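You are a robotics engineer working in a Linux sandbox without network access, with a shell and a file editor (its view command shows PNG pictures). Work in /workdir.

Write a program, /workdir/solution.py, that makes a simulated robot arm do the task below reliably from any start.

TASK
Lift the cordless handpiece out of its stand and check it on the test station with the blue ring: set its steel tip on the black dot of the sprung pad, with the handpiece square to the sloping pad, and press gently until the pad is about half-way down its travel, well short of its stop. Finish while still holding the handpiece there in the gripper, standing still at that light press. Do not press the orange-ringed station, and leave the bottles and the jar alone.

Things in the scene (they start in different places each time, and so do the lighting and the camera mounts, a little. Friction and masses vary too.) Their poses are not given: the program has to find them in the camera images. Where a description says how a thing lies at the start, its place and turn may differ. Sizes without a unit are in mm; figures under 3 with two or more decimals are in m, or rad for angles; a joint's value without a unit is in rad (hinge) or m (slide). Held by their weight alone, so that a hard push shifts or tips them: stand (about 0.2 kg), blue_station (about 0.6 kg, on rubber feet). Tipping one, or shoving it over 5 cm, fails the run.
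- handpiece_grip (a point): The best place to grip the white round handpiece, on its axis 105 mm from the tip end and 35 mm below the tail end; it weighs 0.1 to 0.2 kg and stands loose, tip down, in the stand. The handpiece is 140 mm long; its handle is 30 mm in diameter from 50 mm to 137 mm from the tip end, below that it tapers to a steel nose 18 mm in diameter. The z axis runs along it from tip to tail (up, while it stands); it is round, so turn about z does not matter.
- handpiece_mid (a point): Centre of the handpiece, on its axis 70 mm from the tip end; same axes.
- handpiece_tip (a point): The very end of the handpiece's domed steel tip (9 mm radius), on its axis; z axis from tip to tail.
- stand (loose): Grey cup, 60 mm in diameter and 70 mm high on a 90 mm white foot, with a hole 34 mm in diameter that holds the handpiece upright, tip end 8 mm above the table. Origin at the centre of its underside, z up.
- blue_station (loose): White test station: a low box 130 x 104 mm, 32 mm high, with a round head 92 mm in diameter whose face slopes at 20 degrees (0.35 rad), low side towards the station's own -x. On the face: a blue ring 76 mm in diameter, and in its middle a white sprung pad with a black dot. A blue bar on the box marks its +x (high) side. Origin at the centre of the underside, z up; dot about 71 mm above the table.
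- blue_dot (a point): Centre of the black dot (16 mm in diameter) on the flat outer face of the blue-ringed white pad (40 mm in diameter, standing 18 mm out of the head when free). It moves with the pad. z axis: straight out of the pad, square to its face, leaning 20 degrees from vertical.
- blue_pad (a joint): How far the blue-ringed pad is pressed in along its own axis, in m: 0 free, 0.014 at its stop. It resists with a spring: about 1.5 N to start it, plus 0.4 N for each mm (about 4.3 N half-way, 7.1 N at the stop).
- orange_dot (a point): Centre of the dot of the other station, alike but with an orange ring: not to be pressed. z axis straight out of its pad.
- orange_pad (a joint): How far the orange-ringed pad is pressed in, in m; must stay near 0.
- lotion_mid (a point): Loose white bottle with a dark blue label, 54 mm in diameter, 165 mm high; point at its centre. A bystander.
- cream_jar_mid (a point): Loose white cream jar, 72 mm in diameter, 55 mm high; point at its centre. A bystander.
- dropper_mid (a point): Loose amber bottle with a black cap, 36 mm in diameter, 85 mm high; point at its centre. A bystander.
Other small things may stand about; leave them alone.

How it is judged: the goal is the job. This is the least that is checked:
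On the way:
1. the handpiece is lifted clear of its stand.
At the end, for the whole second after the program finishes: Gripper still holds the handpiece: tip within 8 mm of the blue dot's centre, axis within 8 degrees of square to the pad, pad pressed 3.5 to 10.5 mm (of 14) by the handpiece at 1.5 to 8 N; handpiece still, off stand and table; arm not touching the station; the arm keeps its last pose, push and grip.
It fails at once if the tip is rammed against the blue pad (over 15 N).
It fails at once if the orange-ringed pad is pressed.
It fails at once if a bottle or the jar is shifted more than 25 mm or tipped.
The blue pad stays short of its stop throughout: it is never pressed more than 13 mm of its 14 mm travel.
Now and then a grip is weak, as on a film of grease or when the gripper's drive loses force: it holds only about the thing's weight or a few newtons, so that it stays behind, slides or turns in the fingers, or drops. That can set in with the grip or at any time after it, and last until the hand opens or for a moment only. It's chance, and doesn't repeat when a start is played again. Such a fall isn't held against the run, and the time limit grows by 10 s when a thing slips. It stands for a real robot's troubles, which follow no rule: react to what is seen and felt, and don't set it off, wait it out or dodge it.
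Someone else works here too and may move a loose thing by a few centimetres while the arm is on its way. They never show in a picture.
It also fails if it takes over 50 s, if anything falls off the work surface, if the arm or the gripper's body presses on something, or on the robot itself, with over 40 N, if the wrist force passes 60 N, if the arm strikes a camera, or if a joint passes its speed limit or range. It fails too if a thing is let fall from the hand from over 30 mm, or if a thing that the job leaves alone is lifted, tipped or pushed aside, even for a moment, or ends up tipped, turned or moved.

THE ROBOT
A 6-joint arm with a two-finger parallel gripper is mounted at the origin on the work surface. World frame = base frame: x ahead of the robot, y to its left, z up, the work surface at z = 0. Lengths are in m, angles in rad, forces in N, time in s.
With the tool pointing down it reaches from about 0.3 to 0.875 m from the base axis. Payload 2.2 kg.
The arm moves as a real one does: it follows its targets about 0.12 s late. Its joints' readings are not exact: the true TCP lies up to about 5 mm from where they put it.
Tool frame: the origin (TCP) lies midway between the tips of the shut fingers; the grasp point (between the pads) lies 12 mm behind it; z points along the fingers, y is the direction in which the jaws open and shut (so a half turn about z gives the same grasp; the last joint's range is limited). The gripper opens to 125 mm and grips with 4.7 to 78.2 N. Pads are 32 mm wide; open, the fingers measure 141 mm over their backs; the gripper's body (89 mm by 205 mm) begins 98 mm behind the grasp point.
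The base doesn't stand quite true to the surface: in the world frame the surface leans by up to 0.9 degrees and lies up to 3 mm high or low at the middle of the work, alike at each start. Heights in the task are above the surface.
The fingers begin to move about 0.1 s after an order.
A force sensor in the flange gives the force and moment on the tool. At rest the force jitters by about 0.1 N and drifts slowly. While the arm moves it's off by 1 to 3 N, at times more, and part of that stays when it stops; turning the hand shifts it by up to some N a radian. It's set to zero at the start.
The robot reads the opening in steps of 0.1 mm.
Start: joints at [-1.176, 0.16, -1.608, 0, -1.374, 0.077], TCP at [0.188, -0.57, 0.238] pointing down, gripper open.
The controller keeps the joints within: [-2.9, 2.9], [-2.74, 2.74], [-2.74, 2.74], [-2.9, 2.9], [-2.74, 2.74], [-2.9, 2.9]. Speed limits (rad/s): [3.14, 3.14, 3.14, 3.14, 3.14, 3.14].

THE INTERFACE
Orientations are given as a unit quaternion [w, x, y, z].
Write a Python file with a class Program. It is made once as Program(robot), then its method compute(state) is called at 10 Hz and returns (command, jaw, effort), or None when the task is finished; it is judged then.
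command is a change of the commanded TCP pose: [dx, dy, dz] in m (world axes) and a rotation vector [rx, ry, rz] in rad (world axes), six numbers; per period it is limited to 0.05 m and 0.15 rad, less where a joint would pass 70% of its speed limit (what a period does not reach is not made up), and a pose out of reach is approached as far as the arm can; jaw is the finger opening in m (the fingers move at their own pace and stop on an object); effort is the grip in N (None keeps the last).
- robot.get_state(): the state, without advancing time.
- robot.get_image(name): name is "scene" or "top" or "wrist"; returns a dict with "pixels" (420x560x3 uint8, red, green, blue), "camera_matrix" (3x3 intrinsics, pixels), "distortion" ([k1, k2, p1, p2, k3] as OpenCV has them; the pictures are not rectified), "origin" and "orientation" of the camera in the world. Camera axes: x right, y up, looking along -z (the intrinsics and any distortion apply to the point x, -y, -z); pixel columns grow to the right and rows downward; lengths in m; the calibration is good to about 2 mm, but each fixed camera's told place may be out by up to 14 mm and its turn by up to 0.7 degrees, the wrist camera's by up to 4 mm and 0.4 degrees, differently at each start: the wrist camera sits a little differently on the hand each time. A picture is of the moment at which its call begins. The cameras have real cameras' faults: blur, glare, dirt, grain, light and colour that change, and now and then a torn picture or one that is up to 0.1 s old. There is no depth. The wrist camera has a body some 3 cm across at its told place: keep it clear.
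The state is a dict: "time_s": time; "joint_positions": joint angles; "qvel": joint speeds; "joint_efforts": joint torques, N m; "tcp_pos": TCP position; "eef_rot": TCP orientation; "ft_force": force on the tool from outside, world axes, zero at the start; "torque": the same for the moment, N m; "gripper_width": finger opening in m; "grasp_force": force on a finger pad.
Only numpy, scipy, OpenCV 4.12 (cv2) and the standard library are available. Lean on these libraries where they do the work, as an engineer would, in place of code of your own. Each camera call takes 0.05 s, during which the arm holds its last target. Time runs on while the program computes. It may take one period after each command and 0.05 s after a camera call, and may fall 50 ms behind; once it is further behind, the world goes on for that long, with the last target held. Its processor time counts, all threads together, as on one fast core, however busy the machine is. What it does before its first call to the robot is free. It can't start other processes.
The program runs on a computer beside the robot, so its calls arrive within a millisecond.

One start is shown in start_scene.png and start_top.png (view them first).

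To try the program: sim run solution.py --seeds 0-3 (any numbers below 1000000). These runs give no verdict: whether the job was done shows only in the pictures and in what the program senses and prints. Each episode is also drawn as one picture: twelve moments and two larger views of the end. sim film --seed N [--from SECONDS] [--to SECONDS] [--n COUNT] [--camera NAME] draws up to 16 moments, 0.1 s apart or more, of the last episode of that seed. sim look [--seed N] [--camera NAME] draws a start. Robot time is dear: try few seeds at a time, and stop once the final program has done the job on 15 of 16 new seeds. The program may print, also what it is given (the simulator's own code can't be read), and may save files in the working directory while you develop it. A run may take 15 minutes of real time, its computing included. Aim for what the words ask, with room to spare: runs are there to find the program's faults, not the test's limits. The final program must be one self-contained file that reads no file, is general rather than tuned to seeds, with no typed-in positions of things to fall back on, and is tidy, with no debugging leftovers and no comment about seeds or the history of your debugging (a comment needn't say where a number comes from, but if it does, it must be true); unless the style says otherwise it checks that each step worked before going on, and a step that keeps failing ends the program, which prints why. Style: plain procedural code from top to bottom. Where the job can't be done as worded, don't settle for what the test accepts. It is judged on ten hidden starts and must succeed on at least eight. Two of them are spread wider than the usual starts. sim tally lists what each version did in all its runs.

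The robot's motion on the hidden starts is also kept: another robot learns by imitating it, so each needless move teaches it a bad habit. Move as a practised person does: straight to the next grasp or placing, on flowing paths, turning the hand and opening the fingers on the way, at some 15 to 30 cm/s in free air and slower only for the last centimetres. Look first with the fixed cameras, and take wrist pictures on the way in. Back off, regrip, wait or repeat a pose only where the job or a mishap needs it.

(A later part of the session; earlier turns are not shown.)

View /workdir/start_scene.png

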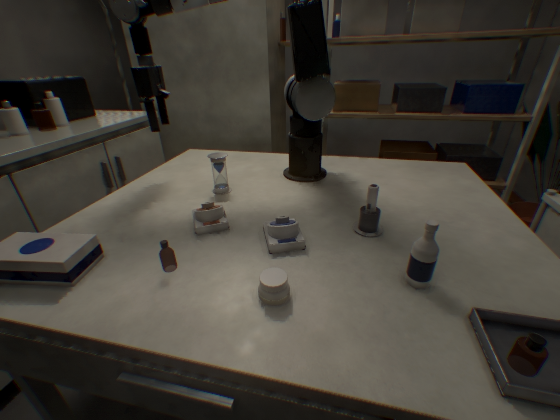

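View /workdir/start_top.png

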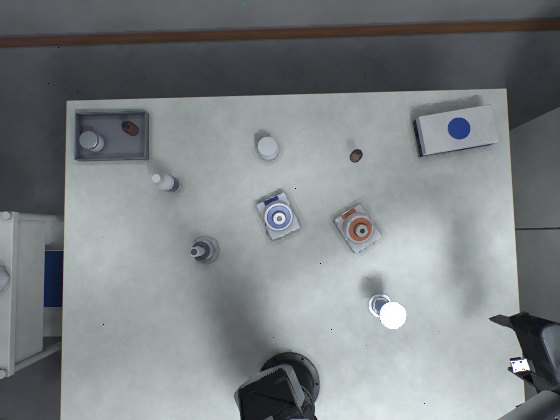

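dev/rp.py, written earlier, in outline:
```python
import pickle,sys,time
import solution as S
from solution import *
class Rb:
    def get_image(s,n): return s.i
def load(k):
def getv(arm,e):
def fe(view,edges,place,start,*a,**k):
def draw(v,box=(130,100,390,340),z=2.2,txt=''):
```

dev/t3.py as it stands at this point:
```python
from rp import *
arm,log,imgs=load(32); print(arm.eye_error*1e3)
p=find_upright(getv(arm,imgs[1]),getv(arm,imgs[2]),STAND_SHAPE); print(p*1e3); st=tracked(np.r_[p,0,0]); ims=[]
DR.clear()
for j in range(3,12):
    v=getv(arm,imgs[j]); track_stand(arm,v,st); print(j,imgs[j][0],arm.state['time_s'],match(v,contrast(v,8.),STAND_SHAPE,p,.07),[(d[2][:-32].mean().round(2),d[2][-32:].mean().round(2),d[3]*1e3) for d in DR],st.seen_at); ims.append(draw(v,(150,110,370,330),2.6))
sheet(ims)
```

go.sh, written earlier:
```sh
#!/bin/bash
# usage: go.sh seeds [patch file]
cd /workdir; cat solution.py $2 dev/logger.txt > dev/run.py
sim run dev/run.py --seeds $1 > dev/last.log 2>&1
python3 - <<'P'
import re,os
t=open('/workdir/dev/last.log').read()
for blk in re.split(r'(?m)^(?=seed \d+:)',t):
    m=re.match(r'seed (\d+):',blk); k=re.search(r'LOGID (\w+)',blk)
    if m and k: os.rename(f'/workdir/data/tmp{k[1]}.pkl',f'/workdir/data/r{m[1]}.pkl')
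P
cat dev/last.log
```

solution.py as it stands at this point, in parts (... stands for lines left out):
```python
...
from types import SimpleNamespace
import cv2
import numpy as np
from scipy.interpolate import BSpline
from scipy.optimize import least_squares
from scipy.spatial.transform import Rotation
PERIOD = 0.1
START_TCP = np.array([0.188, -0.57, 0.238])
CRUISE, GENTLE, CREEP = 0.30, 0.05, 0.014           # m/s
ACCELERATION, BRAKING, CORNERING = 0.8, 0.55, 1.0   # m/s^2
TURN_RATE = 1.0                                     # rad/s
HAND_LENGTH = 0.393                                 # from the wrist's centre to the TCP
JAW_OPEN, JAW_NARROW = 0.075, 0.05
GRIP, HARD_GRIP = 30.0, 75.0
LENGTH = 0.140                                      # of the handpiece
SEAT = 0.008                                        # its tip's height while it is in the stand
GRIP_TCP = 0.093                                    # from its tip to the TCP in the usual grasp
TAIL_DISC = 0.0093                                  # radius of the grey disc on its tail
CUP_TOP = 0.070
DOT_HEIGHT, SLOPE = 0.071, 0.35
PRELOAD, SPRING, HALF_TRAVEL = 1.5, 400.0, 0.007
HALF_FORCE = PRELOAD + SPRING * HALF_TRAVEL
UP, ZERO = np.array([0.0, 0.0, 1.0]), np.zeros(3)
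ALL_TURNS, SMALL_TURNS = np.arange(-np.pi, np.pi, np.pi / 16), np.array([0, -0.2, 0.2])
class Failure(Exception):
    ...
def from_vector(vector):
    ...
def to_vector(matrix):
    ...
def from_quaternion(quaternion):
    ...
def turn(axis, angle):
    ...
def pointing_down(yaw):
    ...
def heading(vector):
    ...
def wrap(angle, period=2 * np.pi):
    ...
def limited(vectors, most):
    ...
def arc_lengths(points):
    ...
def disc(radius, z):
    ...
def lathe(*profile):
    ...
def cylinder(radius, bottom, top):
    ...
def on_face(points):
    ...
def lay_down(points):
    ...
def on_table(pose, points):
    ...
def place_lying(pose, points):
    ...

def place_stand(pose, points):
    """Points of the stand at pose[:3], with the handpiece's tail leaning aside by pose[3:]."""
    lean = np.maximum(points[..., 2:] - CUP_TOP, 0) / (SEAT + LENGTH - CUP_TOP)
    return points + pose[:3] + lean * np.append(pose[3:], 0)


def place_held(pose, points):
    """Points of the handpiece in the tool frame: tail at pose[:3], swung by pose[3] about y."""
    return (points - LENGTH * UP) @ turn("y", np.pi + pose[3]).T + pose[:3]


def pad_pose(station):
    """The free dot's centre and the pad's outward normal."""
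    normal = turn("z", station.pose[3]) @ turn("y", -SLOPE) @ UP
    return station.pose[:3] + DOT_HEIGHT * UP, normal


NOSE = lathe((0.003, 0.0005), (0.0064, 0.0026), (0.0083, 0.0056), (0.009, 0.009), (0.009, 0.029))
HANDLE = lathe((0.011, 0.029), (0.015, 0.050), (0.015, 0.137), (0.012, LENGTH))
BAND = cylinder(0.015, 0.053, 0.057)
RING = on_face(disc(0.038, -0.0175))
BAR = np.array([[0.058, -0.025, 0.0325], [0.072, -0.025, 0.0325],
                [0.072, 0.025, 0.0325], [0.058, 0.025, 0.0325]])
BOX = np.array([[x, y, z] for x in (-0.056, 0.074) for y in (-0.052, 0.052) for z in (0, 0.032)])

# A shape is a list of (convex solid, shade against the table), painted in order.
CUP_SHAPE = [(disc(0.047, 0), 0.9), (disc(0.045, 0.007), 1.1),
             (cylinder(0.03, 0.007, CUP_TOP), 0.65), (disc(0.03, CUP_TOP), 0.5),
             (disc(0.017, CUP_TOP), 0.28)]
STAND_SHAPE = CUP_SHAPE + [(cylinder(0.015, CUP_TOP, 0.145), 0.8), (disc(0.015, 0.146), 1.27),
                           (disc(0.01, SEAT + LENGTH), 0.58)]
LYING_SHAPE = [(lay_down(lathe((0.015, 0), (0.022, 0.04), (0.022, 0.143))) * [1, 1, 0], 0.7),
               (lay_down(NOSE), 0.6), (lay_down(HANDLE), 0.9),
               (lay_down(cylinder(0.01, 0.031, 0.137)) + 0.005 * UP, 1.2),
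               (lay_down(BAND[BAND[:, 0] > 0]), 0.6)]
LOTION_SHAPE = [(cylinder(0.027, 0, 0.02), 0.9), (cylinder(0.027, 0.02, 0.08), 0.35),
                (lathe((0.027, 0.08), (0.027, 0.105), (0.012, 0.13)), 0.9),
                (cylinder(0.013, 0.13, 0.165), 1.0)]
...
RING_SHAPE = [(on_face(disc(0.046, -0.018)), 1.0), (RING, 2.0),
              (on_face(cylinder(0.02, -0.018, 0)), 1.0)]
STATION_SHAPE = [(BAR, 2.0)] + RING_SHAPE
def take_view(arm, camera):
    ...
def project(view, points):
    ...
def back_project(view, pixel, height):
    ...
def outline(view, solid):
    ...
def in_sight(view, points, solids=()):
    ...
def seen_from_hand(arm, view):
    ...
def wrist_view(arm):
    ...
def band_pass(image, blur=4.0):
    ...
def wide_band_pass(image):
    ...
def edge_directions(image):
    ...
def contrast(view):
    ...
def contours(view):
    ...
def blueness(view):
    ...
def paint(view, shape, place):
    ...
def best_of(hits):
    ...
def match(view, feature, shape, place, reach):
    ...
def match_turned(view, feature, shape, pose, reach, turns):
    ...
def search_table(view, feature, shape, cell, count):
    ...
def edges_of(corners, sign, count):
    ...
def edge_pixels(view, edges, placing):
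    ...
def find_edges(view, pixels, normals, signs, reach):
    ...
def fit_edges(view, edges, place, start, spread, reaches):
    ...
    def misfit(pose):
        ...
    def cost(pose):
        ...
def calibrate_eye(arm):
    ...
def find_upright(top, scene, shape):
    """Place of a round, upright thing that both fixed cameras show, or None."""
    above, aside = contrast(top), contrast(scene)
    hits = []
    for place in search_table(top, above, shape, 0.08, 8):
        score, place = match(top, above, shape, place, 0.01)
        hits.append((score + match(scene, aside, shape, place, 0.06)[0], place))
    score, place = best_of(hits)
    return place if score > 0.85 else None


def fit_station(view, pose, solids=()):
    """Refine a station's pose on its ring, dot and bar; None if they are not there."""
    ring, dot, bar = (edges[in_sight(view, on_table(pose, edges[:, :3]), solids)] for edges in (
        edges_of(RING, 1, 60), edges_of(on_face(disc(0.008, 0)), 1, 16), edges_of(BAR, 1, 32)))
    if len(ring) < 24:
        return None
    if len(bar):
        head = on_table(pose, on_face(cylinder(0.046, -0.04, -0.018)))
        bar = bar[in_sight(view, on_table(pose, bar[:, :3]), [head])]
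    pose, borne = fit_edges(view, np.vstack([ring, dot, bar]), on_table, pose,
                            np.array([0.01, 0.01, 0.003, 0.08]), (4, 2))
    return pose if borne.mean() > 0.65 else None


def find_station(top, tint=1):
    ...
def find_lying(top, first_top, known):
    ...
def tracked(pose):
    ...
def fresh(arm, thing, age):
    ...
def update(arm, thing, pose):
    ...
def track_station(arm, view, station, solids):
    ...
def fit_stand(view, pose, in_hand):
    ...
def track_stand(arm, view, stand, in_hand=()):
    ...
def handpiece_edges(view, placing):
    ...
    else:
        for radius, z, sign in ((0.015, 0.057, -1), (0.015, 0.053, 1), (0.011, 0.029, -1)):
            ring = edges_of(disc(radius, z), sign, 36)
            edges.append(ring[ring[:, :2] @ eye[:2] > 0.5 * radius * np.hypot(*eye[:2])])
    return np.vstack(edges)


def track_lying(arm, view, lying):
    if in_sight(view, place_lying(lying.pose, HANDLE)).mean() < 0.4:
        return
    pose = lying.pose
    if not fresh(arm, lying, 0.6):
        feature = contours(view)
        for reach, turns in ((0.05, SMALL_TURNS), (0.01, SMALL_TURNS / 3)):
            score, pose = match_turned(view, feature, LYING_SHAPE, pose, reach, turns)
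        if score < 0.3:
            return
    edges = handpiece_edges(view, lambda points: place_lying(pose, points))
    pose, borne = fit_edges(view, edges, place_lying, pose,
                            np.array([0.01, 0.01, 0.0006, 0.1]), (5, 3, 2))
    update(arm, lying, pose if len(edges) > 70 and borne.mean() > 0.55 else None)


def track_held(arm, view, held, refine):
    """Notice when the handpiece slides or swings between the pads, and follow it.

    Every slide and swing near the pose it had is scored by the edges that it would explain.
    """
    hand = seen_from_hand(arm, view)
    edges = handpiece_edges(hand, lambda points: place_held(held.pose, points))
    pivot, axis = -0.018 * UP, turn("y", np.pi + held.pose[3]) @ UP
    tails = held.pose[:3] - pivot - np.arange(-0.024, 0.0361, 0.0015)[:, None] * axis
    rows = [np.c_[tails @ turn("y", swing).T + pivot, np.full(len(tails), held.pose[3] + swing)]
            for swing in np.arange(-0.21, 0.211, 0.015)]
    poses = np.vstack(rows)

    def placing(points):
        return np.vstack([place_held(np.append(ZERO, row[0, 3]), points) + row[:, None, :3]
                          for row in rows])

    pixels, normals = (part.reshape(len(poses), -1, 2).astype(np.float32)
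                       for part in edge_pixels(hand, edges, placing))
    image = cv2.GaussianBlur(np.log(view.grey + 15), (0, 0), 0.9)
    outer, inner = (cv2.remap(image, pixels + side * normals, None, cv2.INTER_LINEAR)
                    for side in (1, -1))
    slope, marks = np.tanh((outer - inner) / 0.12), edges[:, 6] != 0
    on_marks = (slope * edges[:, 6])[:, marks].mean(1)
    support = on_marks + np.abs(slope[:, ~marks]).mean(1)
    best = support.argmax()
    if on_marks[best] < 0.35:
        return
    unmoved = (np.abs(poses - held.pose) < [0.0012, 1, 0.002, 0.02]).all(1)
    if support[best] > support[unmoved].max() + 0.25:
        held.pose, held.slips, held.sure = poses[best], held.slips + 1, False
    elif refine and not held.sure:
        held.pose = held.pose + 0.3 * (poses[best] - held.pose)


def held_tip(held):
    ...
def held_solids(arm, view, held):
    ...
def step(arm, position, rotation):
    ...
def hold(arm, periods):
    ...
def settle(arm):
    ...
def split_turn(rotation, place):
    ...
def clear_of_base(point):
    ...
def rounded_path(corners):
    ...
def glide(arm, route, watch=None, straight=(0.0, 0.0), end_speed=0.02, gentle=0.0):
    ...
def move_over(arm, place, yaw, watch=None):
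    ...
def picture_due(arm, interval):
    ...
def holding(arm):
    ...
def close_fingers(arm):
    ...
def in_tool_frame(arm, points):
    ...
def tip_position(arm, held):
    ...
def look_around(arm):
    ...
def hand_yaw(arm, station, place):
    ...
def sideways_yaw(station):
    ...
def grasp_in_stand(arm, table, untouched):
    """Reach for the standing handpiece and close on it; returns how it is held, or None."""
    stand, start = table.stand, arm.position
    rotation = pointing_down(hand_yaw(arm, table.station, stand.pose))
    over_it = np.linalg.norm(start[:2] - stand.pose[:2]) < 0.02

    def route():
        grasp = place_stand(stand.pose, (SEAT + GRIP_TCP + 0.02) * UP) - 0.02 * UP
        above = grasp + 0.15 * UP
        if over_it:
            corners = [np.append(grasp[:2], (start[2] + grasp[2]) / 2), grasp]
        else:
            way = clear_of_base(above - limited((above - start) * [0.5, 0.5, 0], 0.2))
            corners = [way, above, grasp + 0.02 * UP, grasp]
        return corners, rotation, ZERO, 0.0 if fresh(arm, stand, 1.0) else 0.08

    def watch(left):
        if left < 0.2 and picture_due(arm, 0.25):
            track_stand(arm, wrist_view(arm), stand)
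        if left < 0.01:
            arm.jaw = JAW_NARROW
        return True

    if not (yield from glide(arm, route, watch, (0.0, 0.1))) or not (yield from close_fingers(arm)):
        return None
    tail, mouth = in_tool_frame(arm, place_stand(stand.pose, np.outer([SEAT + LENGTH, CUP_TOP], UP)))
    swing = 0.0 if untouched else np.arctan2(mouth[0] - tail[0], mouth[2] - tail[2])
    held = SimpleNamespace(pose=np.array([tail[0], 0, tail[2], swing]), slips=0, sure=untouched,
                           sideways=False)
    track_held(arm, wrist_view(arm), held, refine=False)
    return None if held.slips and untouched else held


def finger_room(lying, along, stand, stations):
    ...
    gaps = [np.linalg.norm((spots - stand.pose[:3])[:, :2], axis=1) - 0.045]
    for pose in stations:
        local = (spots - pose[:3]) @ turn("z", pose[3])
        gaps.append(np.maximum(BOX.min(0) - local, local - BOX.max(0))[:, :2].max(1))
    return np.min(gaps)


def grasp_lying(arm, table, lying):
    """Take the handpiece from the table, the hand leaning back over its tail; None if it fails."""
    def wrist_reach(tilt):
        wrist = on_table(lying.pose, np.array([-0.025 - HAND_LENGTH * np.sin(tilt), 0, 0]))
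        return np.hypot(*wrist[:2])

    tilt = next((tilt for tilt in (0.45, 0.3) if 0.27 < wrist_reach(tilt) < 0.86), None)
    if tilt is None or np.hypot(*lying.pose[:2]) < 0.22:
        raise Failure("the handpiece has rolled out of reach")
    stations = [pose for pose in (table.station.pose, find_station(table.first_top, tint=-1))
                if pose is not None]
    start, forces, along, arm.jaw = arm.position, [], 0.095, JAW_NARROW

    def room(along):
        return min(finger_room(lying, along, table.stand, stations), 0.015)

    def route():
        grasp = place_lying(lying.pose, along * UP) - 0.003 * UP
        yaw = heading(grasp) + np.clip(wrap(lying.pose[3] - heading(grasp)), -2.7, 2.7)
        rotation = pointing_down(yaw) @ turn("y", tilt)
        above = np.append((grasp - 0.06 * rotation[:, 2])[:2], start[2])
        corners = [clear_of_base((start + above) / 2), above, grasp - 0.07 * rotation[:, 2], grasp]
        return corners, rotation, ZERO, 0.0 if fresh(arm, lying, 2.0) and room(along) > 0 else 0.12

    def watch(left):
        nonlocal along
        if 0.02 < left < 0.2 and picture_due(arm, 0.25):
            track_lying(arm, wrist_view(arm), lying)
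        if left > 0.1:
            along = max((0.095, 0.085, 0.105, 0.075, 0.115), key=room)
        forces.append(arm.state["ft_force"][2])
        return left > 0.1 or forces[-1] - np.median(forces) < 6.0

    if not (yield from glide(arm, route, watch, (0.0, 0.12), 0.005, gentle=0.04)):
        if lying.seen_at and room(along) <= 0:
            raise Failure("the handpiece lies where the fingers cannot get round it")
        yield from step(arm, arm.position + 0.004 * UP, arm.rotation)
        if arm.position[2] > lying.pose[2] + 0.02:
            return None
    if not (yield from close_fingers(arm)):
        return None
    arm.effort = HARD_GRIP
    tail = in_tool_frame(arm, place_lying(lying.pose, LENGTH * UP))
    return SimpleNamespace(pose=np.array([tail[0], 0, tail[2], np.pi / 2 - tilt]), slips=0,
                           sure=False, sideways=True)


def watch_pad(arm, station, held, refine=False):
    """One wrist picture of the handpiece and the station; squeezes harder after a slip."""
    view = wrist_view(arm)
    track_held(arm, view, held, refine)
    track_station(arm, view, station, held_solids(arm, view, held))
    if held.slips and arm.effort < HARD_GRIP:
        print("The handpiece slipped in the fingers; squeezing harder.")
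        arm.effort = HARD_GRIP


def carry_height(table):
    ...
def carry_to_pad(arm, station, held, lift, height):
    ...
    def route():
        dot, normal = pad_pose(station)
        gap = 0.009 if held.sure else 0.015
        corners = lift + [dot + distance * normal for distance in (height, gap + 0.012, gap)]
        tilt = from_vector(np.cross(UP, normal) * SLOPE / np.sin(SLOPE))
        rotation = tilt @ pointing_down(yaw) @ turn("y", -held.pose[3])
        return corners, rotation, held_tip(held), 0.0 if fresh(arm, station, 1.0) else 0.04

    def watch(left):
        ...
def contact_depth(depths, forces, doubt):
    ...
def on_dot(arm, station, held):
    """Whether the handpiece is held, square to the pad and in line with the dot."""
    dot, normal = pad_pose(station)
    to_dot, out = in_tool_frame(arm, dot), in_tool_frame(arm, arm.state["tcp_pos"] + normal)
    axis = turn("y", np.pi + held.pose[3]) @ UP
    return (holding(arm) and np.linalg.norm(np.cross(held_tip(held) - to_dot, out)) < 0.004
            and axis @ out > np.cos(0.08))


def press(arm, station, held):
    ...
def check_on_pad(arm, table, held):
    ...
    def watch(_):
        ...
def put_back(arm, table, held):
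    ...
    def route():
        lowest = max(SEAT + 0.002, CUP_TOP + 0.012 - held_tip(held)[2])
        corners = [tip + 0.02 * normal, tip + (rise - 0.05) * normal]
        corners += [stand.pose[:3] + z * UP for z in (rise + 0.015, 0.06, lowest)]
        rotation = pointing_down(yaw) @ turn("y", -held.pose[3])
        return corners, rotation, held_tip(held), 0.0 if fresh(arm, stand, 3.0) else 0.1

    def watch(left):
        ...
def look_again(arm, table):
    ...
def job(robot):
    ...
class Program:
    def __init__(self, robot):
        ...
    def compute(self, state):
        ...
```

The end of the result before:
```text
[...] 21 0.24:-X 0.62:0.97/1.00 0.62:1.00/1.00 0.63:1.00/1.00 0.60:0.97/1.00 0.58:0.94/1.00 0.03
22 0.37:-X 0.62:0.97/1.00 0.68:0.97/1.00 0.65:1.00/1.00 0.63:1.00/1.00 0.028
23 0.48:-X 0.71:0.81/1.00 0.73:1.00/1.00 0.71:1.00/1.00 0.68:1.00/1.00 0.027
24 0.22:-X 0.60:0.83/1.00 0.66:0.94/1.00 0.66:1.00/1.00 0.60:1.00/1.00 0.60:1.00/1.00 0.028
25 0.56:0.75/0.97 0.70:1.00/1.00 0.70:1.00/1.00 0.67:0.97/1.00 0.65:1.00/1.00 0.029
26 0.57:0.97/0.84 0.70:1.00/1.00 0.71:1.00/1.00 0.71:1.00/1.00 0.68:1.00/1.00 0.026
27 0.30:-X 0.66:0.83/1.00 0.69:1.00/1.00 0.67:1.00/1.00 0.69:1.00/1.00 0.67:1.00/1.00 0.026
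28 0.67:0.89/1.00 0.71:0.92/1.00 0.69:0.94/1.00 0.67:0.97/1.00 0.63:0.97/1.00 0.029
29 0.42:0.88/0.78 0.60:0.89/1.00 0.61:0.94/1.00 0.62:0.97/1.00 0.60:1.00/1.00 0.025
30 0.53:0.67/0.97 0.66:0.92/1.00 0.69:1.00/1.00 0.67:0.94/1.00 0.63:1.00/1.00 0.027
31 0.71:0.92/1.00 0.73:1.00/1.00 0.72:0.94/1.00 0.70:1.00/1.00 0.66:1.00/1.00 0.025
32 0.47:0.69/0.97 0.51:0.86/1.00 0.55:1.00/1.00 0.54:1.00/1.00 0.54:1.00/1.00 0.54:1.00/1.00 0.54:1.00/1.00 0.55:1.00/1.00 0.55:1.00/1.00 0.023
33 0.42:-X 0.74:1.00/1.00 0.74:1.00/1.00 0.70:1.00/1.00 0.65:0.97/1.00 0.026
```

```bash
cd /workdir; python3 - <<'E'
s=open('solution.py').read()
def rep(a,b,new):
    global s
    i=s.index(a); j=s.index(b,i); s=s[:i]+new+s[j:]
rep("    above, aside = contrast(top)","def fit_station",'''    aside, hits = contrast(scene), []
    for feature in (contrast, contours):
        above = feature(top)
        for place in search_table(top, above, shape, 0.08, 8):
            score, place = match(top, above, shape, place, 0.01)
            hits.append((score + match(scene, aside, shape, place, 0.06)[0], place))
        score, place = best_of(hits)
        if score > 1.05:
            break
    return place if score > 0.85 else None


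''')
s=s.replace("    pose, borne = fit_edges(view, np.vstack([ring, dot, bar]), on_table, pose,","    red = SimpleNamespace(**{**vars(view), \"grey\": view.pixels[..., 0].astype(np.float32)})\n    pose, borne = fit_edges(red, np.vstack([ring, dot, bar]), on_table, pose,")
open('solution.py','w').write(s)
E
cat > dev/t5.py <<'E'
from rp import *
import inspect
np.set_printoptions(precision=2)
src=inspect.getsource(S.track_held).replace("    if on_marks[best] < 0.35:\n        return\n","").replace("    if support[best] >","    return on_marks[unmoved].max(), support[best]-support[unmoved].max(), on_marks[best]\n    if support[best] >").replace('def track_held','def th')
exec(src,S.__dict__)
for k in list(range(4,34)):
    if k in (19,21,22,25,26,29,17,5,30,31,32): continue
    arm,log,imgs=load(k); arm.waited=0; T=SimpleNamespace(); top,sc=getv(arm,imgs[1]),getv(arm,imgs[2])
    st=tracked(np.r_[find_upright(top,sc,STAND_SHAPE),0,0]); sn=tracked(find_station(top)); held=None; A=[];B=[];Y=[]
    for e in imgs[3:-1]:
        v=getv(arm,e)
        if e[1]['gripper_width']>.04: track_stand(arm,v,st); continue
        if held is None:
            t=in_tool_frame(arm,place_stand(st.pose,.148*UP)); held=SimpleNamespace(pose=np.array([t[0],0,t[2],0]))
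        A.append(S.th(arm,v,held,False)); DR.clear(); track_station(arm,v,sn,held_solids(arm,v,held))
        if DR: B.append(DR[-1][2].mean()); Y.append(sn.pose[3])
    if held is None: continue
    A=np.array(A); print(k,'marks min %.2f gain max %.2f'%(A[:,0].min(),A[:,1].max()),np.array(B),np.ptp(Y[1:]).round(2),(sn.pose*1e3).round(1))
E
python3 dev/t5.py; cat > dev/t3.py <<'E'
from rp import *
np.set_printoptions(precision=2)
arm,log,imgs=load(36)
for st,o in log[-150::6]: print(round(st['time_s'],2),st['joint_positions'],st['tcp_pos']*1e3)
ims=[]
for e in imgs[-40:-1:7]:
    ims.append(draw(getv(arm,e),(0,0,560,420),1,'%.1f'%e[1]['time_s']))
sheet(ims)
E
python3 dev/t3.py
```

View /workdir/pics/m.png

```text
4 marks min 0.98 gain max 0.00 [0.83 0.85 0.9  0.91 0.95 0.86 0.86] 0.01 [ 502.   -84.    -2.  -309.7]
6 marks min 0.82 gain max 0.02 [0.95 0.92 0.87 0.86 0.86] 0.0 [ 621.2  178.6   -0.9 -157.2]
7 marks min 0.97 gain max 0.05 [0.93 1.   0.92 0.88 0.88] 0.01 [506.5  22.4  -1.9 340.9]
8 marks min 0.77 gain max 0.00 [0.96 0.98 0.92 0.97 0.98 0.84 1.   0.98 1.   0.91 0.93 0.95 0.98 0.95 0.93] 0.01 [ 599.4 -297.2   -1.2 -120.1]
9 marks min 0.60 gain max 0.00 [1.   1.   0.98 0.93 0.98 0.98 0.95 0.95] 0.0 [471.5 -68.7  -0.5 426.7]
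10 marks min 0.95 gain max 0.02 [0.94 0.97 0.96 0.95 0.88 0.88 0.88] 0.0 [588.9 -62.   -1.9 358. ]
11 marks min 0.91 gain max 0.05 [0.93 0.93 0.98 0.96 0.95 0.91 0.9  0.94 0.94 0.91 0.91] 0.01 [ 467.2 -320.2   -0.7 -360.5]
12 marks min 0.91 gain max 0.00 [0.84 0.69 0.9  0.85 0.81 0.9  0.88 0.86 0.86 0.86 0.86 0.86 0.86] 0.06 [ 461.4  -92.4   -0.3 -372.7]
13 marks min 0.93 gain max 0.02 [0.73 0.83 0.92 0.86 0.99 0.99 0.93 0.93 0.91 0.98 0.93 0.95 0.98] 0.01 [ 410.5  -99.2   -0.6 -484.4]
14 marks min 0.88 gain max 0.02 [0.98 0.84 0.88 0.92 0.95 0.89 0.87 0.87 0.89 0.88 0.84 0.84] 0.01 [ 440.7 -295.    -2.   226.1]
15 marks min 0.89 gain max 0.00 [0.87 0.92 0.92 0.92 0.92 0.94 0.89 0.93 0.88 0.91 0.91] 0.01 [ 545.1 -225.    -0.1 -139.1]
16 marks min 0.92 gain max 0.03 [0.95 0.91 0.95 0.9  0.97 0.94 0.98 0.93 0.95 0.95] 0.01 [581.6 -99.7  -1.  362.8]
18 marks min 0.86 gain max 0.06 [0.82 0.94 0.98 0.96 0.93 0.93 0.96 0.98 0.9  0.93 1.   0.93 0.95 0.95] 0.01 [ 456.2 -304.    -1.    87.2]
20 marks min 0.52 gain max 0.01 [0.96 0.98 0.98 0.98 0.97 0.93 0.94 0.89 0.98 0.93 0.93 0.93] 0.01 [ 444.7 -150.1   -1.4  503.3]
23 marks min 0.92 gain max 0.01 [0.97 0.98 1.   0.95 0.93 0.9  0.9  0.93 0.96 0.89 0.91 0.89 0.91 0.95] 0.01 [ 638.6   95.3    0.6 -262. ]
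24 marks min 0.82 gain max 0.00 [0.68 0.75 0.78 0.86 0.87 0.91 0.91 0.89 0.88 0.88 0.88 0.88 0.88] 0.11 [ 450.1   19.1   -2.9 -392.5]
27 marks min 0.89 gain max 0.00 [0.98 0.92 1.   0.97 0.95 0.95 0.96 0.86 0.86 0.86 0.83 0.83] 0.01 [ 537.6  -12.    -1.2 -292. ]
28 marks min 0.62 gain max 0.07 [0.91 0.96 0.99 0.92 0.98 0.91 0.98 0.93 1.   0.98 0.98] 0.02 [ 630.1 -165.4    1.7  461.1]
33 marks min 0.76 gain max 0.03 [1.   0.95 0.92 0.98 0.94 0.88 0.94 0.93 0.9  0.93 0.93 0.98] 0.01 [595.5  57.3   0.2  54. ]
18.56 [ 0.76  0.6  -1.56  0.17 -1.41 -2.81] [362.05 371.26  10.63]
19.26 [ 0.76  0.49 -1.53  0.17 -1.53 -2.78] [363.81 373.56  91.44]
19.96 [ 0.74  0.41 -1.5   0.19 -1.63 -2.72] [362.58 372.11 161.9 ]
20.66 [ 0.69  0.31 -1.55  0.26 -1.61 -2.49] [363.96 370.55 192.97]
21.36 [ 0.61  0.15 -1.67  0.33 -1.51 -2.12] [374.83 363.61 218.6 ]
22.06 [ 0.57 -0.04 -1.83  0.32 -1.33 -1.54] [396.98 350.07 231.67]
22.76 [ 0.63 -0.16 -1.94  0.18 -1.18 -0.76] [422.53 333.77 232.27]
23.46 [ 0.71 -0.13 -1.93 -0.02 -1.17  0.12] [448.62 318.02 230.9 ]
24.16 [ 0.71 -0.01 -1.82 -0.08 -1.26  0.79] [473.17 304.84 230.55]
24.86 [ 0.64  0.1  -1.7  -0.05 -1.33  1.34] [502.39 287.89 230.54]
25.56 [ 0.55  0.16 -1.62 -0.01 -1.36  1.71] [534.12 269.55 230.47]
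26.21 [ 0.5   0.2  -1.57  0.   -1.36  1.79] [560.71 255.89 230.24]
26.91 [ 0.45  0.16 -1.64  0.12 -1.3   1.68] [549.01 262.54 217.95]
27.66 [ 0.06  0.1  -1.74  0.7  -1.41  1.07] [520.97 250.39 255.22]
28.41 [-0.28  0.38 -1.66  1.02 -1.78  0.63] [515.9  177.05 281.81]
29.16 [-0.3   0.43 -1.64  1.05 -1.83  0.59] [515.17 170.02 282.27]
29.91 [-0.3   0.43 -1.64  1.05 -1.83  0.59] [515.05 170.09 281.8 ]
30.61 [-0.32  0.46 -1.63  1.06 -1.86  0.57] [514.3  164.14 279.44]
31.36 [-0.32  0.46 -1.63  1.07 -1.86  0.57] [515.43 163.97 282.05]
32.06 [-0.32  0.46 -1.63  1.07 -1.86  0.57] [515.43 163.98 282.05]
32.76 [-0.33  0.49 -1.61  1.07 -1.88  0.55] [515.3  159.6  281.28]
33.51 [-0.33  0.49 -1.61  1.07 -1.88  0.55] [515.67 159.49 281.98]
34.21 [-0.33  0.49 -1.61  1.07 -1.88  0.55] [515.68 159.49 281.98]
34.96 [-0.33  0.5  -1.61  1.08 -1.9   0.54] [515.75 156.49 281.59]
35.71 [-0.33  0.5  -1.61  1.08 -1.9   0.54] [515.87 156.5  281.94]
```

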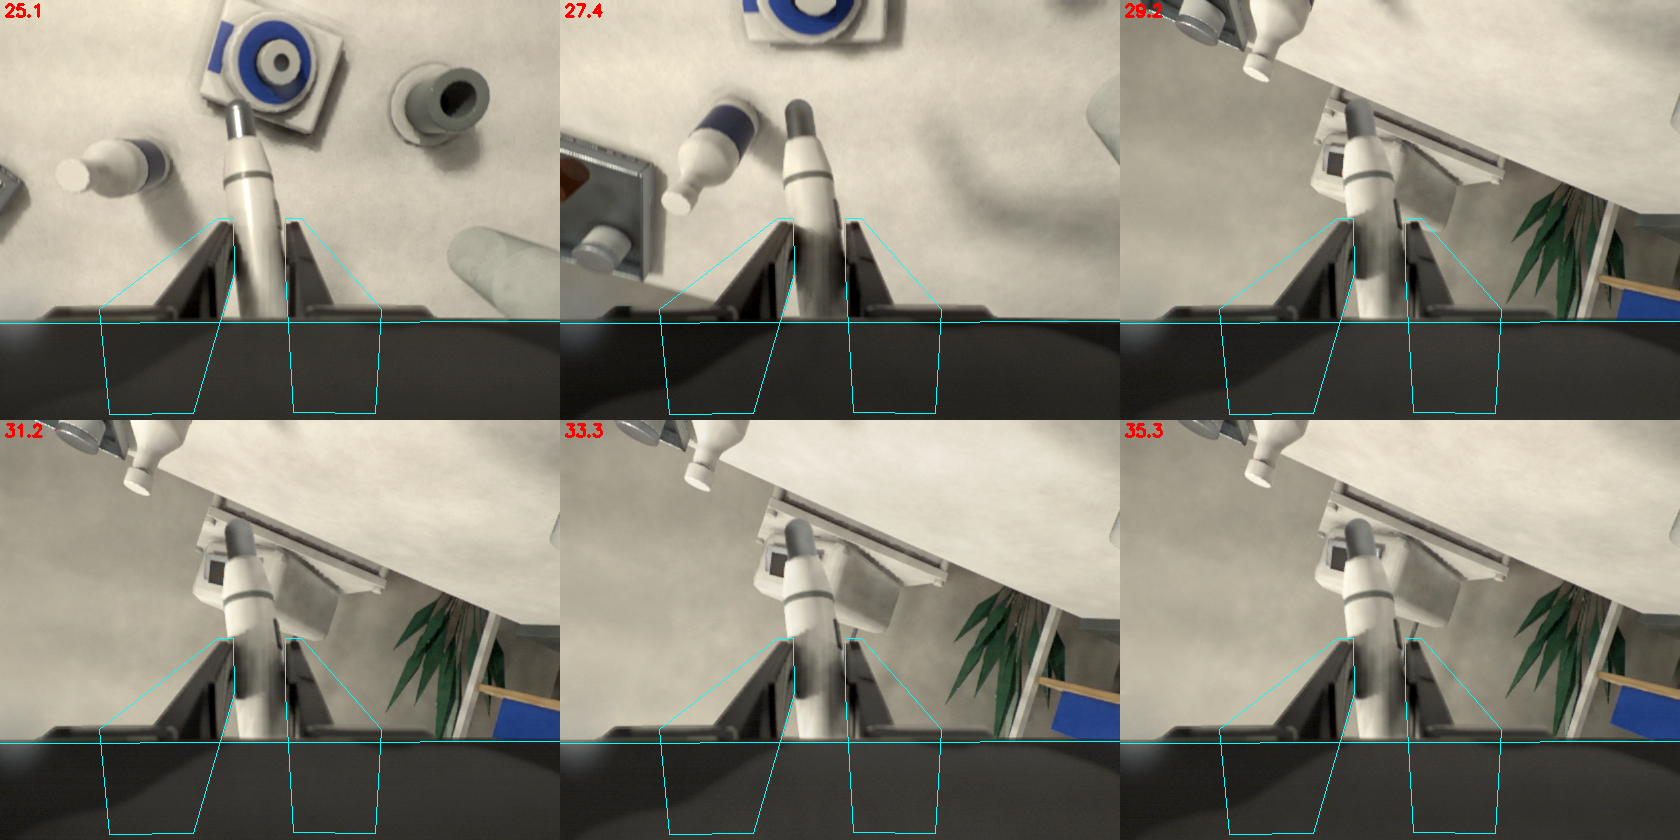

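View /workdir/pics/film_91_35.png

```bash
cd /workdir; rm -f data/tmp*; cp data/r36.pkl data/r2036.pkl; cat > dev/t3.py <<'E'
from rp import *
np.set_printoptions(precision=2)
arm,log,imgs=load(36)
for st,o in log:
    if 17.5<st['time_s']<20: print(round(st['time_s'],2),st['joint_positions'],st['tcp_pos']*1e3,st['gripper_width'],st['ft_force'])
ims=[draw(getv(arm,e),(140,60,400,340),1.6,'%.1f'%e[1]['time_s']) for e in imgs if 16.3<e[1]['time_s']<20 and e[0]=='wrist']
sheet(ims[:8],4)
E
python3 dev/t3.py
```

View /workdir/pics/m.png

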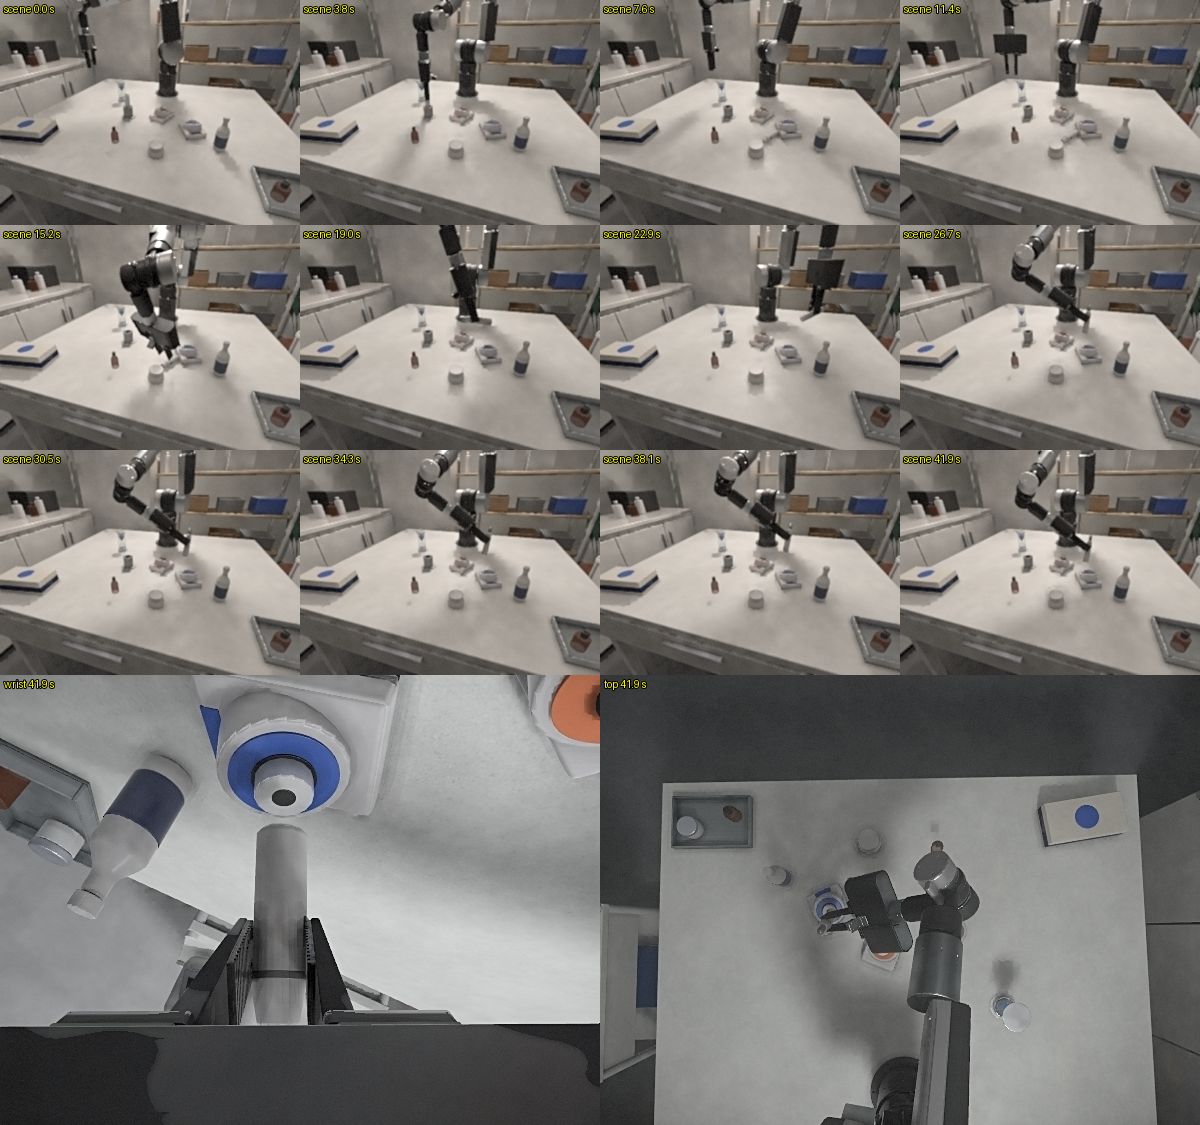

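```text
17.51 [ 0.74  0.55 -1.47  0.16 -1.54 -2.79] [385.43 380.34  84.11] 0.050025 [-3.45  2.76  3.9 ]
17.66 [ 0.75  0.57 -1.49  0.17 -1.5  -2.8 ] [377.99 376.02  58.94] 0.050025 [-4.46  0.92  0.68]
17.76 [ 0.75  0.58 -1.5   0.17 -1.48 -2.8 ] [377.56 377.33  50.38] 0.050025 [-1.92  2.06  0.79]
17.91 [ 0.75  0.58 -1.51  0.17 -1.47 -2.8 ] [374.16 375.9   41.77] 0.050025 [-3.74  1.44  1.38]
18.01 [ 0.75  0.58 -1.52  0.17 -1.46 -2.8 ] [373.56 376.19  37.17] 0.050025 [-3.28  2.25  1.06]
18.16 [ 0.75  0.59 -1.53  0.17 -1.44 -2.8 ] [369.63 374.16  29.04] 0.050025 [-4.03  1.86  0.46]
18.26 [ 0.75  0.59 -1.54  0.17 -1.43 -2.8 ] [368.61 374.11  24.31] 0.050025 [-3.45  1.61  1.27]
18.36 [ 0.75  0.59 -1.54  0.17 -1.42 -2.81] [365.65 372.82  18.16] 0.050025 [-3.85  2.05  1.22]
18.46 [ 0.76  0.6  -1.55  0.17 -1.41 -2.81] [363.1  371.68  12.95] 0.050025 [-3.58  1.14  0.16]
18.56 [ 0.76  0.6  -1.56  0.17 -1.41 -2.81] [362.05 371.26  10.63] 0.050025 [-3.85  1.48  0.39]
18.66 [ 0.76  0.6  -1.56  0.17 -1.41 -2.81] [362.42 371.51  10.53] 0.033120000000000004 [-3.48  1.99  1.98]
18.76 [ 0.76  0.6  -1.56  0.17 -1.41 -2.81] [362.23 371.61  10.73] 0.030245 [-4.23  1.36  0.9 ]
18.91 [ 0.76  0.59 -1.56  0.17 -1.42 -2.8 ] [361.99 371.52  18.4 ] 0.030245 [-2.62  3.09 -1.48]
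19.01 [ 0.76  0.57 -1.56  0.17 -1.44 -2.8 ] [359.44 369.36  31.58] 0.030245 [-5.18  0.69 -3.23]
19.11 [ 0.76  0.54 -1.55  0.17 -1.48 -2.79] [360.8  370.96  55.73] 0.030245 [-3.21  0.95 -3.2 ]
19.26 [ 0.76  0.49 -1.53  0.17 -1.53 -2.78] [363.81 373.56  91.44] 0.030245 [-4.12  3.01  0.16]
19.36 [ 0.76  0.47 -1.52  0.17 -1.56 -2.78] [361.03 370.72 109.45] 0.030245 [-4.37  0.22 -2.22]
19.46 [ 0.76  0.45 -1.51  0.17 -1.59 -2.77] [362.23 372.14 129.32] 0.030245 [-3.82  1.4   0.46]
19.61 [ 0.76  0.44 -1.5   0.17 -1.62 -2.77] [362.72 372.32 143.98] 0.030245 [-3.81  2.36 -0.11]
19.71 [ 0.76  0.44 -1.5   0.17 -1.62 -2.76] [361.14 370.91 147.33] 0.030245 [-5.05  0.2  -1.74]
19.81 [ 0.75  0.43 -1.5   0.18 -1.63 -2.75] [360.83 371.65 153.41] 0.030245 [-5.29  2.19 -1.27]
19.96 [ 0.74  0.41 -1.5   0.19 -1.63 -2.72] [362.58 372.11 161.9 ] 0.030245 [-3.72  1.5  -1.12]
```

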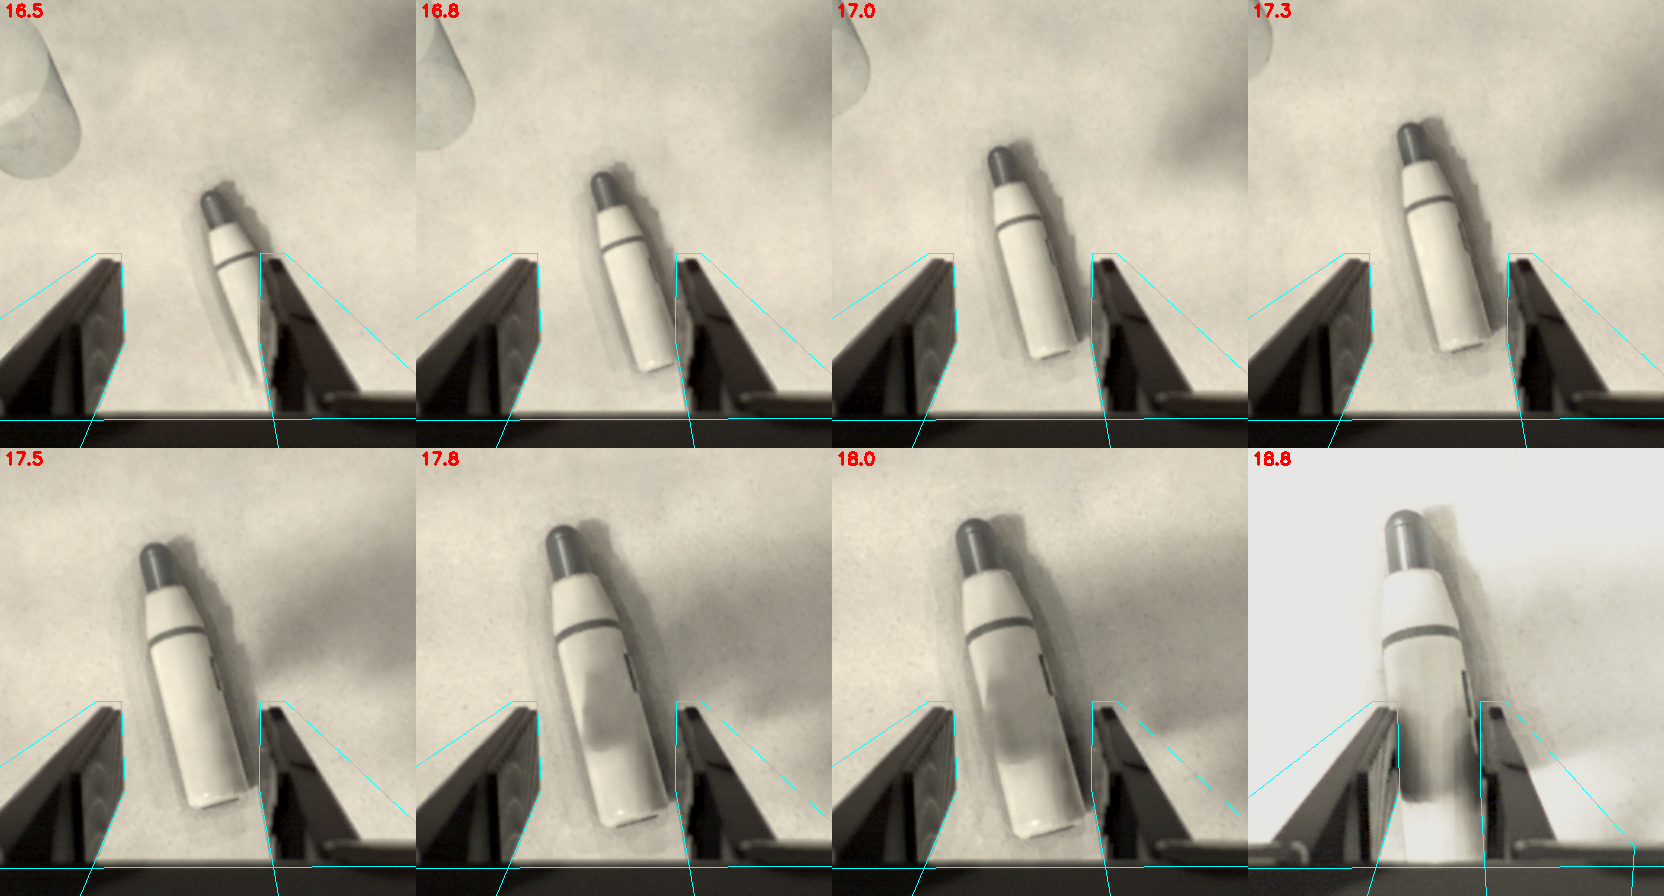

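```bash
cd /workdir; python3 - <<'E'
s=open('solution.py').read()
def rep(a,b,new):
    global s
    i=s.index(a); j=s.index(b,i); s=s[:i]+new+s[j:]
def sub(a,b):
    global s
    assert a in s,a
    s=s.replace(a,b)
sub("RING = on_face(disc(0.038, -0.0175))","RING = on_face(disc(0.0378, -0.0175))")
rep("def place_held(","def pad_pose",'''def held_turn(pose):
    """How the held handpiece points off the fingers: swung between the pads, and askew."""
    return turn("y", pose[3]) @ turn("x", pose[4])


def place_held(pose, points):
    """Points of the handpiece in the tool frame, with its tail at pose[:3]."""
    return (points - LENGTH * UP) * [-1, 1, -1] @ held_turn(pose).T + pose[:3]


''')
rep("def track_lying(","def track_held",'''def fit_handpiece(view, place, starts, spread):
    """The best fit, from several starting poses, of the handpiece seen from its side; or None."""
    hits = []
    for start in starts:
        edges = handpiece_edges(view, lambda points: place(start, points))
        pose, borne = fit_edges(view, edges, place, start, np.array(spread), (5, 3, 2))
        marks = edges[:, 6] != 0
        if marks.any() and (~marks).sum() > 30:
            hits.append((min(borne[marks].mean(), borne[~marks].mean()), pose))
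    score, pose = best_of(hits + [(0.0, None)])
    return pose if score > 0.5 else None


def track_lying(arm, view, lying):
    starts = [lying.pose]
    if lying.seen_at is None:
        feature, starts = contours(view), []
        for flip in (0, np.pi):
            pose = lying.pose + [0, 0, 0, flip]
            for reach, turns in ((0.05, SMALL_TURNS), (0.01, SMALL_TURNS / 3)):
                _, pose = match_turned(view, feature, LYING_SHAPE, pose, reach, turns)
            starts.append(pose)
    update(arm, lying, fit_handpiece(view, place_lying, starts, (0.01, 0.01, 0.0006, 0.1)))


''')
rep('    pivot, axis = -0.018','    pixels, normals = (part','''    pivot, axis = -0.018 * UP, held_turn(held.pose) @ UP
    tails = held.pose[:3] - pivot + np.arange(-0.024, 0.0361, 0.0015)[:, None] * axis
    rows = [np.c_[tails @ turn("y", swing).T + pivot,
                  np.tile(held.pose[3:] + [swing, 0], (len(tails), 1))]
            for swing in np.arange(-0.21, 0.211, 0.015)]
    poses = np.vstack(rows)

    def placing(points):
        return np.vstack([place_held(np.r_[ZERO, row[0, 3:]], points) + row[:, None, :3]
                          for row in rows])

''')
sub("[0.0012, 1, 0.002, 0.02]","[0.002, 1, 0.002, 0.02, 1]")
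sub("np.array([tail[0], 0, tail[2], swing])","np.array([tail[0], 0, tail[2], swing, 0])")
sub('@ turn("y", -held.pose[3])','@ held_turn(held.pose).T')
sub('axis = turn("y", np.pi + held.pose[3]) @ UP\n    return (holding','axis = -held_turn(held.pose) @ UP\n    return (holding')
rep("def grasp_lying(","def watch_pad",'''def anything_under(top, solid, known):
    """Whether the top picture shows a thing below the solid, other than the `known` ones."""
    under = np.zeros_like(top.grey)
    cv2.fillConvexPoly(under, outline(top, solid * [1, 1, 0]).astype(np.int32), 1)
    for other in known:
        hull = outline(top, other).astype(np.int32)
        cv2.fillConvexPoly(under, hull, 0)
        cv2.polylines(under, [hull], True, 0, 20)
    return (np.abs(cv2.dilate(under, np.ones((13, 13))) * contrast(top)[0]) > 0.15).sum() > 15


def plan_pickup(table, lying):
    """Where along the lying handpiece to grip it, and the hand's orientation, leaning tailwards."""
    stations = [pose for pose in (table.station.pose, find_station(table.first_top, tint=-1))
                if pose is not None]
    known = [on_table(pose, BOX) for pose in stations]
    known.append(table.stand.pose[:3] + cylinder(0.045, 0, SEAT + LENGTH))
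    body = np.array([[x, y, z] for x in (-0.045, 0.045) for y in (-0.103, 0.103) for z in (-0.11, -0.2)])
    bearing = heading(lying.pose)
    yaw = bearing + np.clip(wrap(lying.pose[3] - bearing), -2.7, 2.7)
    for tilt in (0.45, 0.3):
        rotation = pointing_down(yaw) @ turn("y", tilt)
        for along in (0.095, 0.085, 0.105, 0.075, 0.115):
            grasp = place_lying(lying.pose, along * UP)
            wrist = grasp - HAND_LENGTH * rotation[:, 2]
            if (np.hypot(*grasp[:2]) > 0.22 and 0.27 < np.hypot(*wrist[:2]) < 0.86
                    and finger_room(lying, along, table.stand, stations) > 0.002
                    and not anything_under(table.first_top, grasp + body @ rotation.T, known)):
                return along, rotation
    raise Failure("the handpiece lies where the hand cannot get at it")


def grasp_lying(arm, table, lying):
    """Take the handpiece from the table; returns how it is held, or None."""
    if not 0.24 < np.hypot(*lying.pose[:2]) < 0.85:
        raise Failure("the handpiece has rolled out of reach")
    bearing = heading(lying.pose)
    yield from move_over(arm, lying.pose[:3] - turn("z", bearing) @ [0.04, 0, 0], bearing)
    for _ in range(3):
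        track_lying(arm, wrist_view(arm), lying)
    if lying.seen_at is None:
        return None
    along, rotation = plan_pickup(table, lying)
    start, forces, arm.jaw = arm.position, [], JAW_NARROW

    def route():
        grasp = place_lying(lying.pose, along * UP) - 0.003 * UP
        above = np.append((grasp - 0.06 * rotation[:, 2])[:2], start[2] - 0.02)
        corners = [above, grasp - 0.07 * rotation[:, 2], grasp]
        return corners, rotation, ZERO, 0.0 if fresh(arm, lying, 2.0) else 0.08

    def watch(left):
        if left > 0.02 and picture_due(arm, 0.35):
            track_lying(arm, wrist_view(arm), lying)
        forces.append(arm.state["ft_force"][2])
        return left > 0.1 or forces[-1] - np.median(forces) < 6.0

    if not (yield from glide(arm, route, watch, (0.0, 0.17), 0.005, gentle=0.04)):
        yield from step(arm, arm.position + 0.004 * UP, arm.rotation)
    if arm.position[2] > lying.pose[2] + 0.02 or not (yield from close_fingers(arm)):
        return None
    arm.effort = HARD_GRIP
    yield from hold(arm, 2)
    grip, tip = in_tool_frame(arm, place_lying(lying.pose, np.outer([along, 0], UP))) * [1, 0, 1]
    swing = np.arctan2(*(tip - grip)[[0, 2]])
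    starts = [np.r_[grip - (LENGTH - along) * held_turn([0, 0, 0, swing, skew]) @ UP, swing, skew]
              for skew in np.arange(-0.2, 0.21, 0.04)]
    pose = fit_handpiece(seen_from_hand(arm, wrist_view(arm)), place_held, starts,
                         (0.002, 0.002, 0.001, 0.02, 0.05))
    return None if pose is None else SimpleNamespace(pose=pose, slips=0, sure=False, sideways=True)


''')
open('solution.py','w').write(s)
l=open('dev/logger.txt').read()
l=l.replace("s.imgs.append((n,st,i))","s.imgs.append((n,st,i)); del s.imgs[3:-85]")
open('dev/logger.txt','w').write(l)
E
cat > dev/dbg.txt <<'E'

_wp=watch_pad
def watch_pad(arm,station,held,refine=False):
    _wp(arm,station,held,refine)
    if held.sideways: print('   st',round(arm.state['time_s'],1),np.round(station.pose*1e3).tolist(),station.seen_at==arm.state['time_s'],np.round(held.pose*1e3).tolist(),held.slips)
_cd=contact_depth
_last=[0]
def contact_depth(*a):
    r=_cd(*a); _last[0]=r[0]; return r
_pr=press
def press(arm,station,held):
    r=yield from _pr(arm,station,held)
    dot,n=pad_pose(station); d=held_tip(held)-in_tool_frame(arm,dot); o=in_tool_frame(arm,arm.state['tcp_pos']+n)
    print('   END',r,'contact %.1f lateral %.1f'%(_last[0]*1e3,np.linalg.norm(np.cross(d,o))*1e3)); return r
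E
cat dev/dbg.txt dev/p_drop.txt > dev/p.txt; F="grep -v -e printed -e LOGID -e ^[0-9]"; dev/go.sh 21,35,36,5 dev/p.txt | $F | awk '/   st /{if(n++%4)next}1'
```

```text
seed 21: ran (12.75 s, 0.45 s of it while the program computed)
  peaks (forces smoothed over 0.04 s; joint_speed as a share of its limit): {'wrist_N': 5.36, 'joint_speed': 0.34}
    The handpiece is out of the fingers.
    Giving up: the handpiece lies where the hand cannot get at it
seed 35: ran (42.08 s, 1.53 s of it while the program computed)
  peaks (forces smoothed over 0.04 s; joint_speed as a share of its limit): {'wrist_N': 5.5, 'joint_speed': 0.51}; upsets: ['blue_station was moved 22 mm at 5.1 s']
    The handpiece is out of the fingers.
    The grasp missed.
    The grasp missed.
       st 32.1 [529.0, 231.0, 2.0, 420.0] False [-40.0, 1.0, -22.0, 1105.0, 16.0] 0
       st 33.5 [529.0, 231.0, 2.0, 420.0] False [-38.0, 1.0, -23.0, 1056.0, 16.0] 0
       st 35.0 [534.0, 209.0, 4.0, 424.0] True [-39.0, 1.0, -22.0, 1096.0, 16.0] 0
       st 36.0 [533.0, 207.0, 1.0, 418.0] True [-38.0, 1.0, -23.0, 1042.0, 16.0] 0
       st 37.0 [532.0, 206.0, -1.0, 450.0] True [-37.0, 1.0, -23.0, 1024.0, 16.0] 0
       st 38.4 [532.0, 207.0, -1.0, 485.0] True [-37.0, 1.0, -23.0, 1024.0, 16.0] 0
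       st 40.3 [531.0, 206.0, -0.0, 470.0] True [-37.0, 1.0, -23.0, 1024.0, 16.0] 0
    Holding the pad pressed about 7.6 mm at 4.1 N.
       END done contact 1.2 lateral 0.6
seed 36: ran (28.19 s, 0.84 s of it while the program computed)
  peaks (forces smoothed over 0.04 s; joint_speed as a share of its limit): {'wrist_N': 6.02, 'joint_speed': 0.51}
    The handpiece is out of the fingers.
       st 19.9 [588.0, 176.0, 6.0, 375.0] True [-41.0, 0.0, -22.0, 1113.0, 12.0] 0
       st 21.3 [588.0, 172.0, 4.0, 378.0] True [-41.0, 0.0, -21.0, 1126.0, 12.0] 0
       st 22.6 [588.0, 172.0, 1.0, 381.0] True [-41.0, 0.0, -21.0, 1131.0, 12.0] 0
       st 23.6 [587.0, 171.0, -0.0, 412.0] True [-41.0, 0.0, -21.0, 1122.0, 12.0] 0
       st 24.8 [586.0, 170.0, -1.0, 384.0] True [-41.0, 0.0, -21.0, 1122.0, 12.0] 0
       st 26.4 [586.0, 170.0, -0.0, 400.0] True [-41.0, 0.0, -21.0, 1122.0, 12.0] 0
    Holding the pad pressed about 7.4 mm at 4.7 N.
       END done contact -1.2 lateral 1.9
seed 5: ran (31.34 s, 0.69 s of it while the program computed)
  peaks (forces smoothed over 0.04 s; joint_speed as a share of its limit): {'wrist_N': 4.84, 'joint_speed': 0.54}
    The handpiece is out of the fingers.
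       st 19.7 [550.0, 312.0, 0.0, -466.0] False [-39.0, 0.0, -22.0, 1108.0, 14.0] 0
       st 21.1 [550.0, 312.0, 0.0, -466.0] False [-39.0, 0.0, -22.0, 1103.0, 14.0] 0
       st 22.5 [550.0, 310.0, -4.0, -461.0] True [-39.0, 0.0, -22.0, 1103.0, 14.0] 0
       st 23.9 [548.0, 311.0, -3.0, -474.0] True [-38.0, 0.0, -23.0, 1054.0, 14.0] 0
       st 25.5 [548.0, 312.0, 0.0, -450.0] True [-36.0, 0.0, -24.0, 1013.0, 14.0] 0
       st 26.5 [547.0, 312.0, -1.0, -433.0] True [-37.0, 0.0, -23.0, 1031.0, 14.0] 0
       st 27.7 [546.0, 310.0, -0.0, -415.0] True [-37.0, 0.0, -23.0, 1031.0, 14.0] 0
       st 29.1 [546.0, 310.0, 0.0, -424.0] True [-37.0, 0.0, -23.0, 1031.0, 14.0] 0
    Holding the pad pressed about 6.8 mm at 4.2 N.
       END done contact 1.8 lateral 2.4
seed 5 drawn, picture: /workdir/pics/film_95_5.png
seed 21 drawn, picture: /workdir/pics/film_95_21.png
seed 35 drawn, picture: /workdir/pics/film_95_35.png
seed 36 drawn, picture: /workdir/pics/film_95_36.png
```

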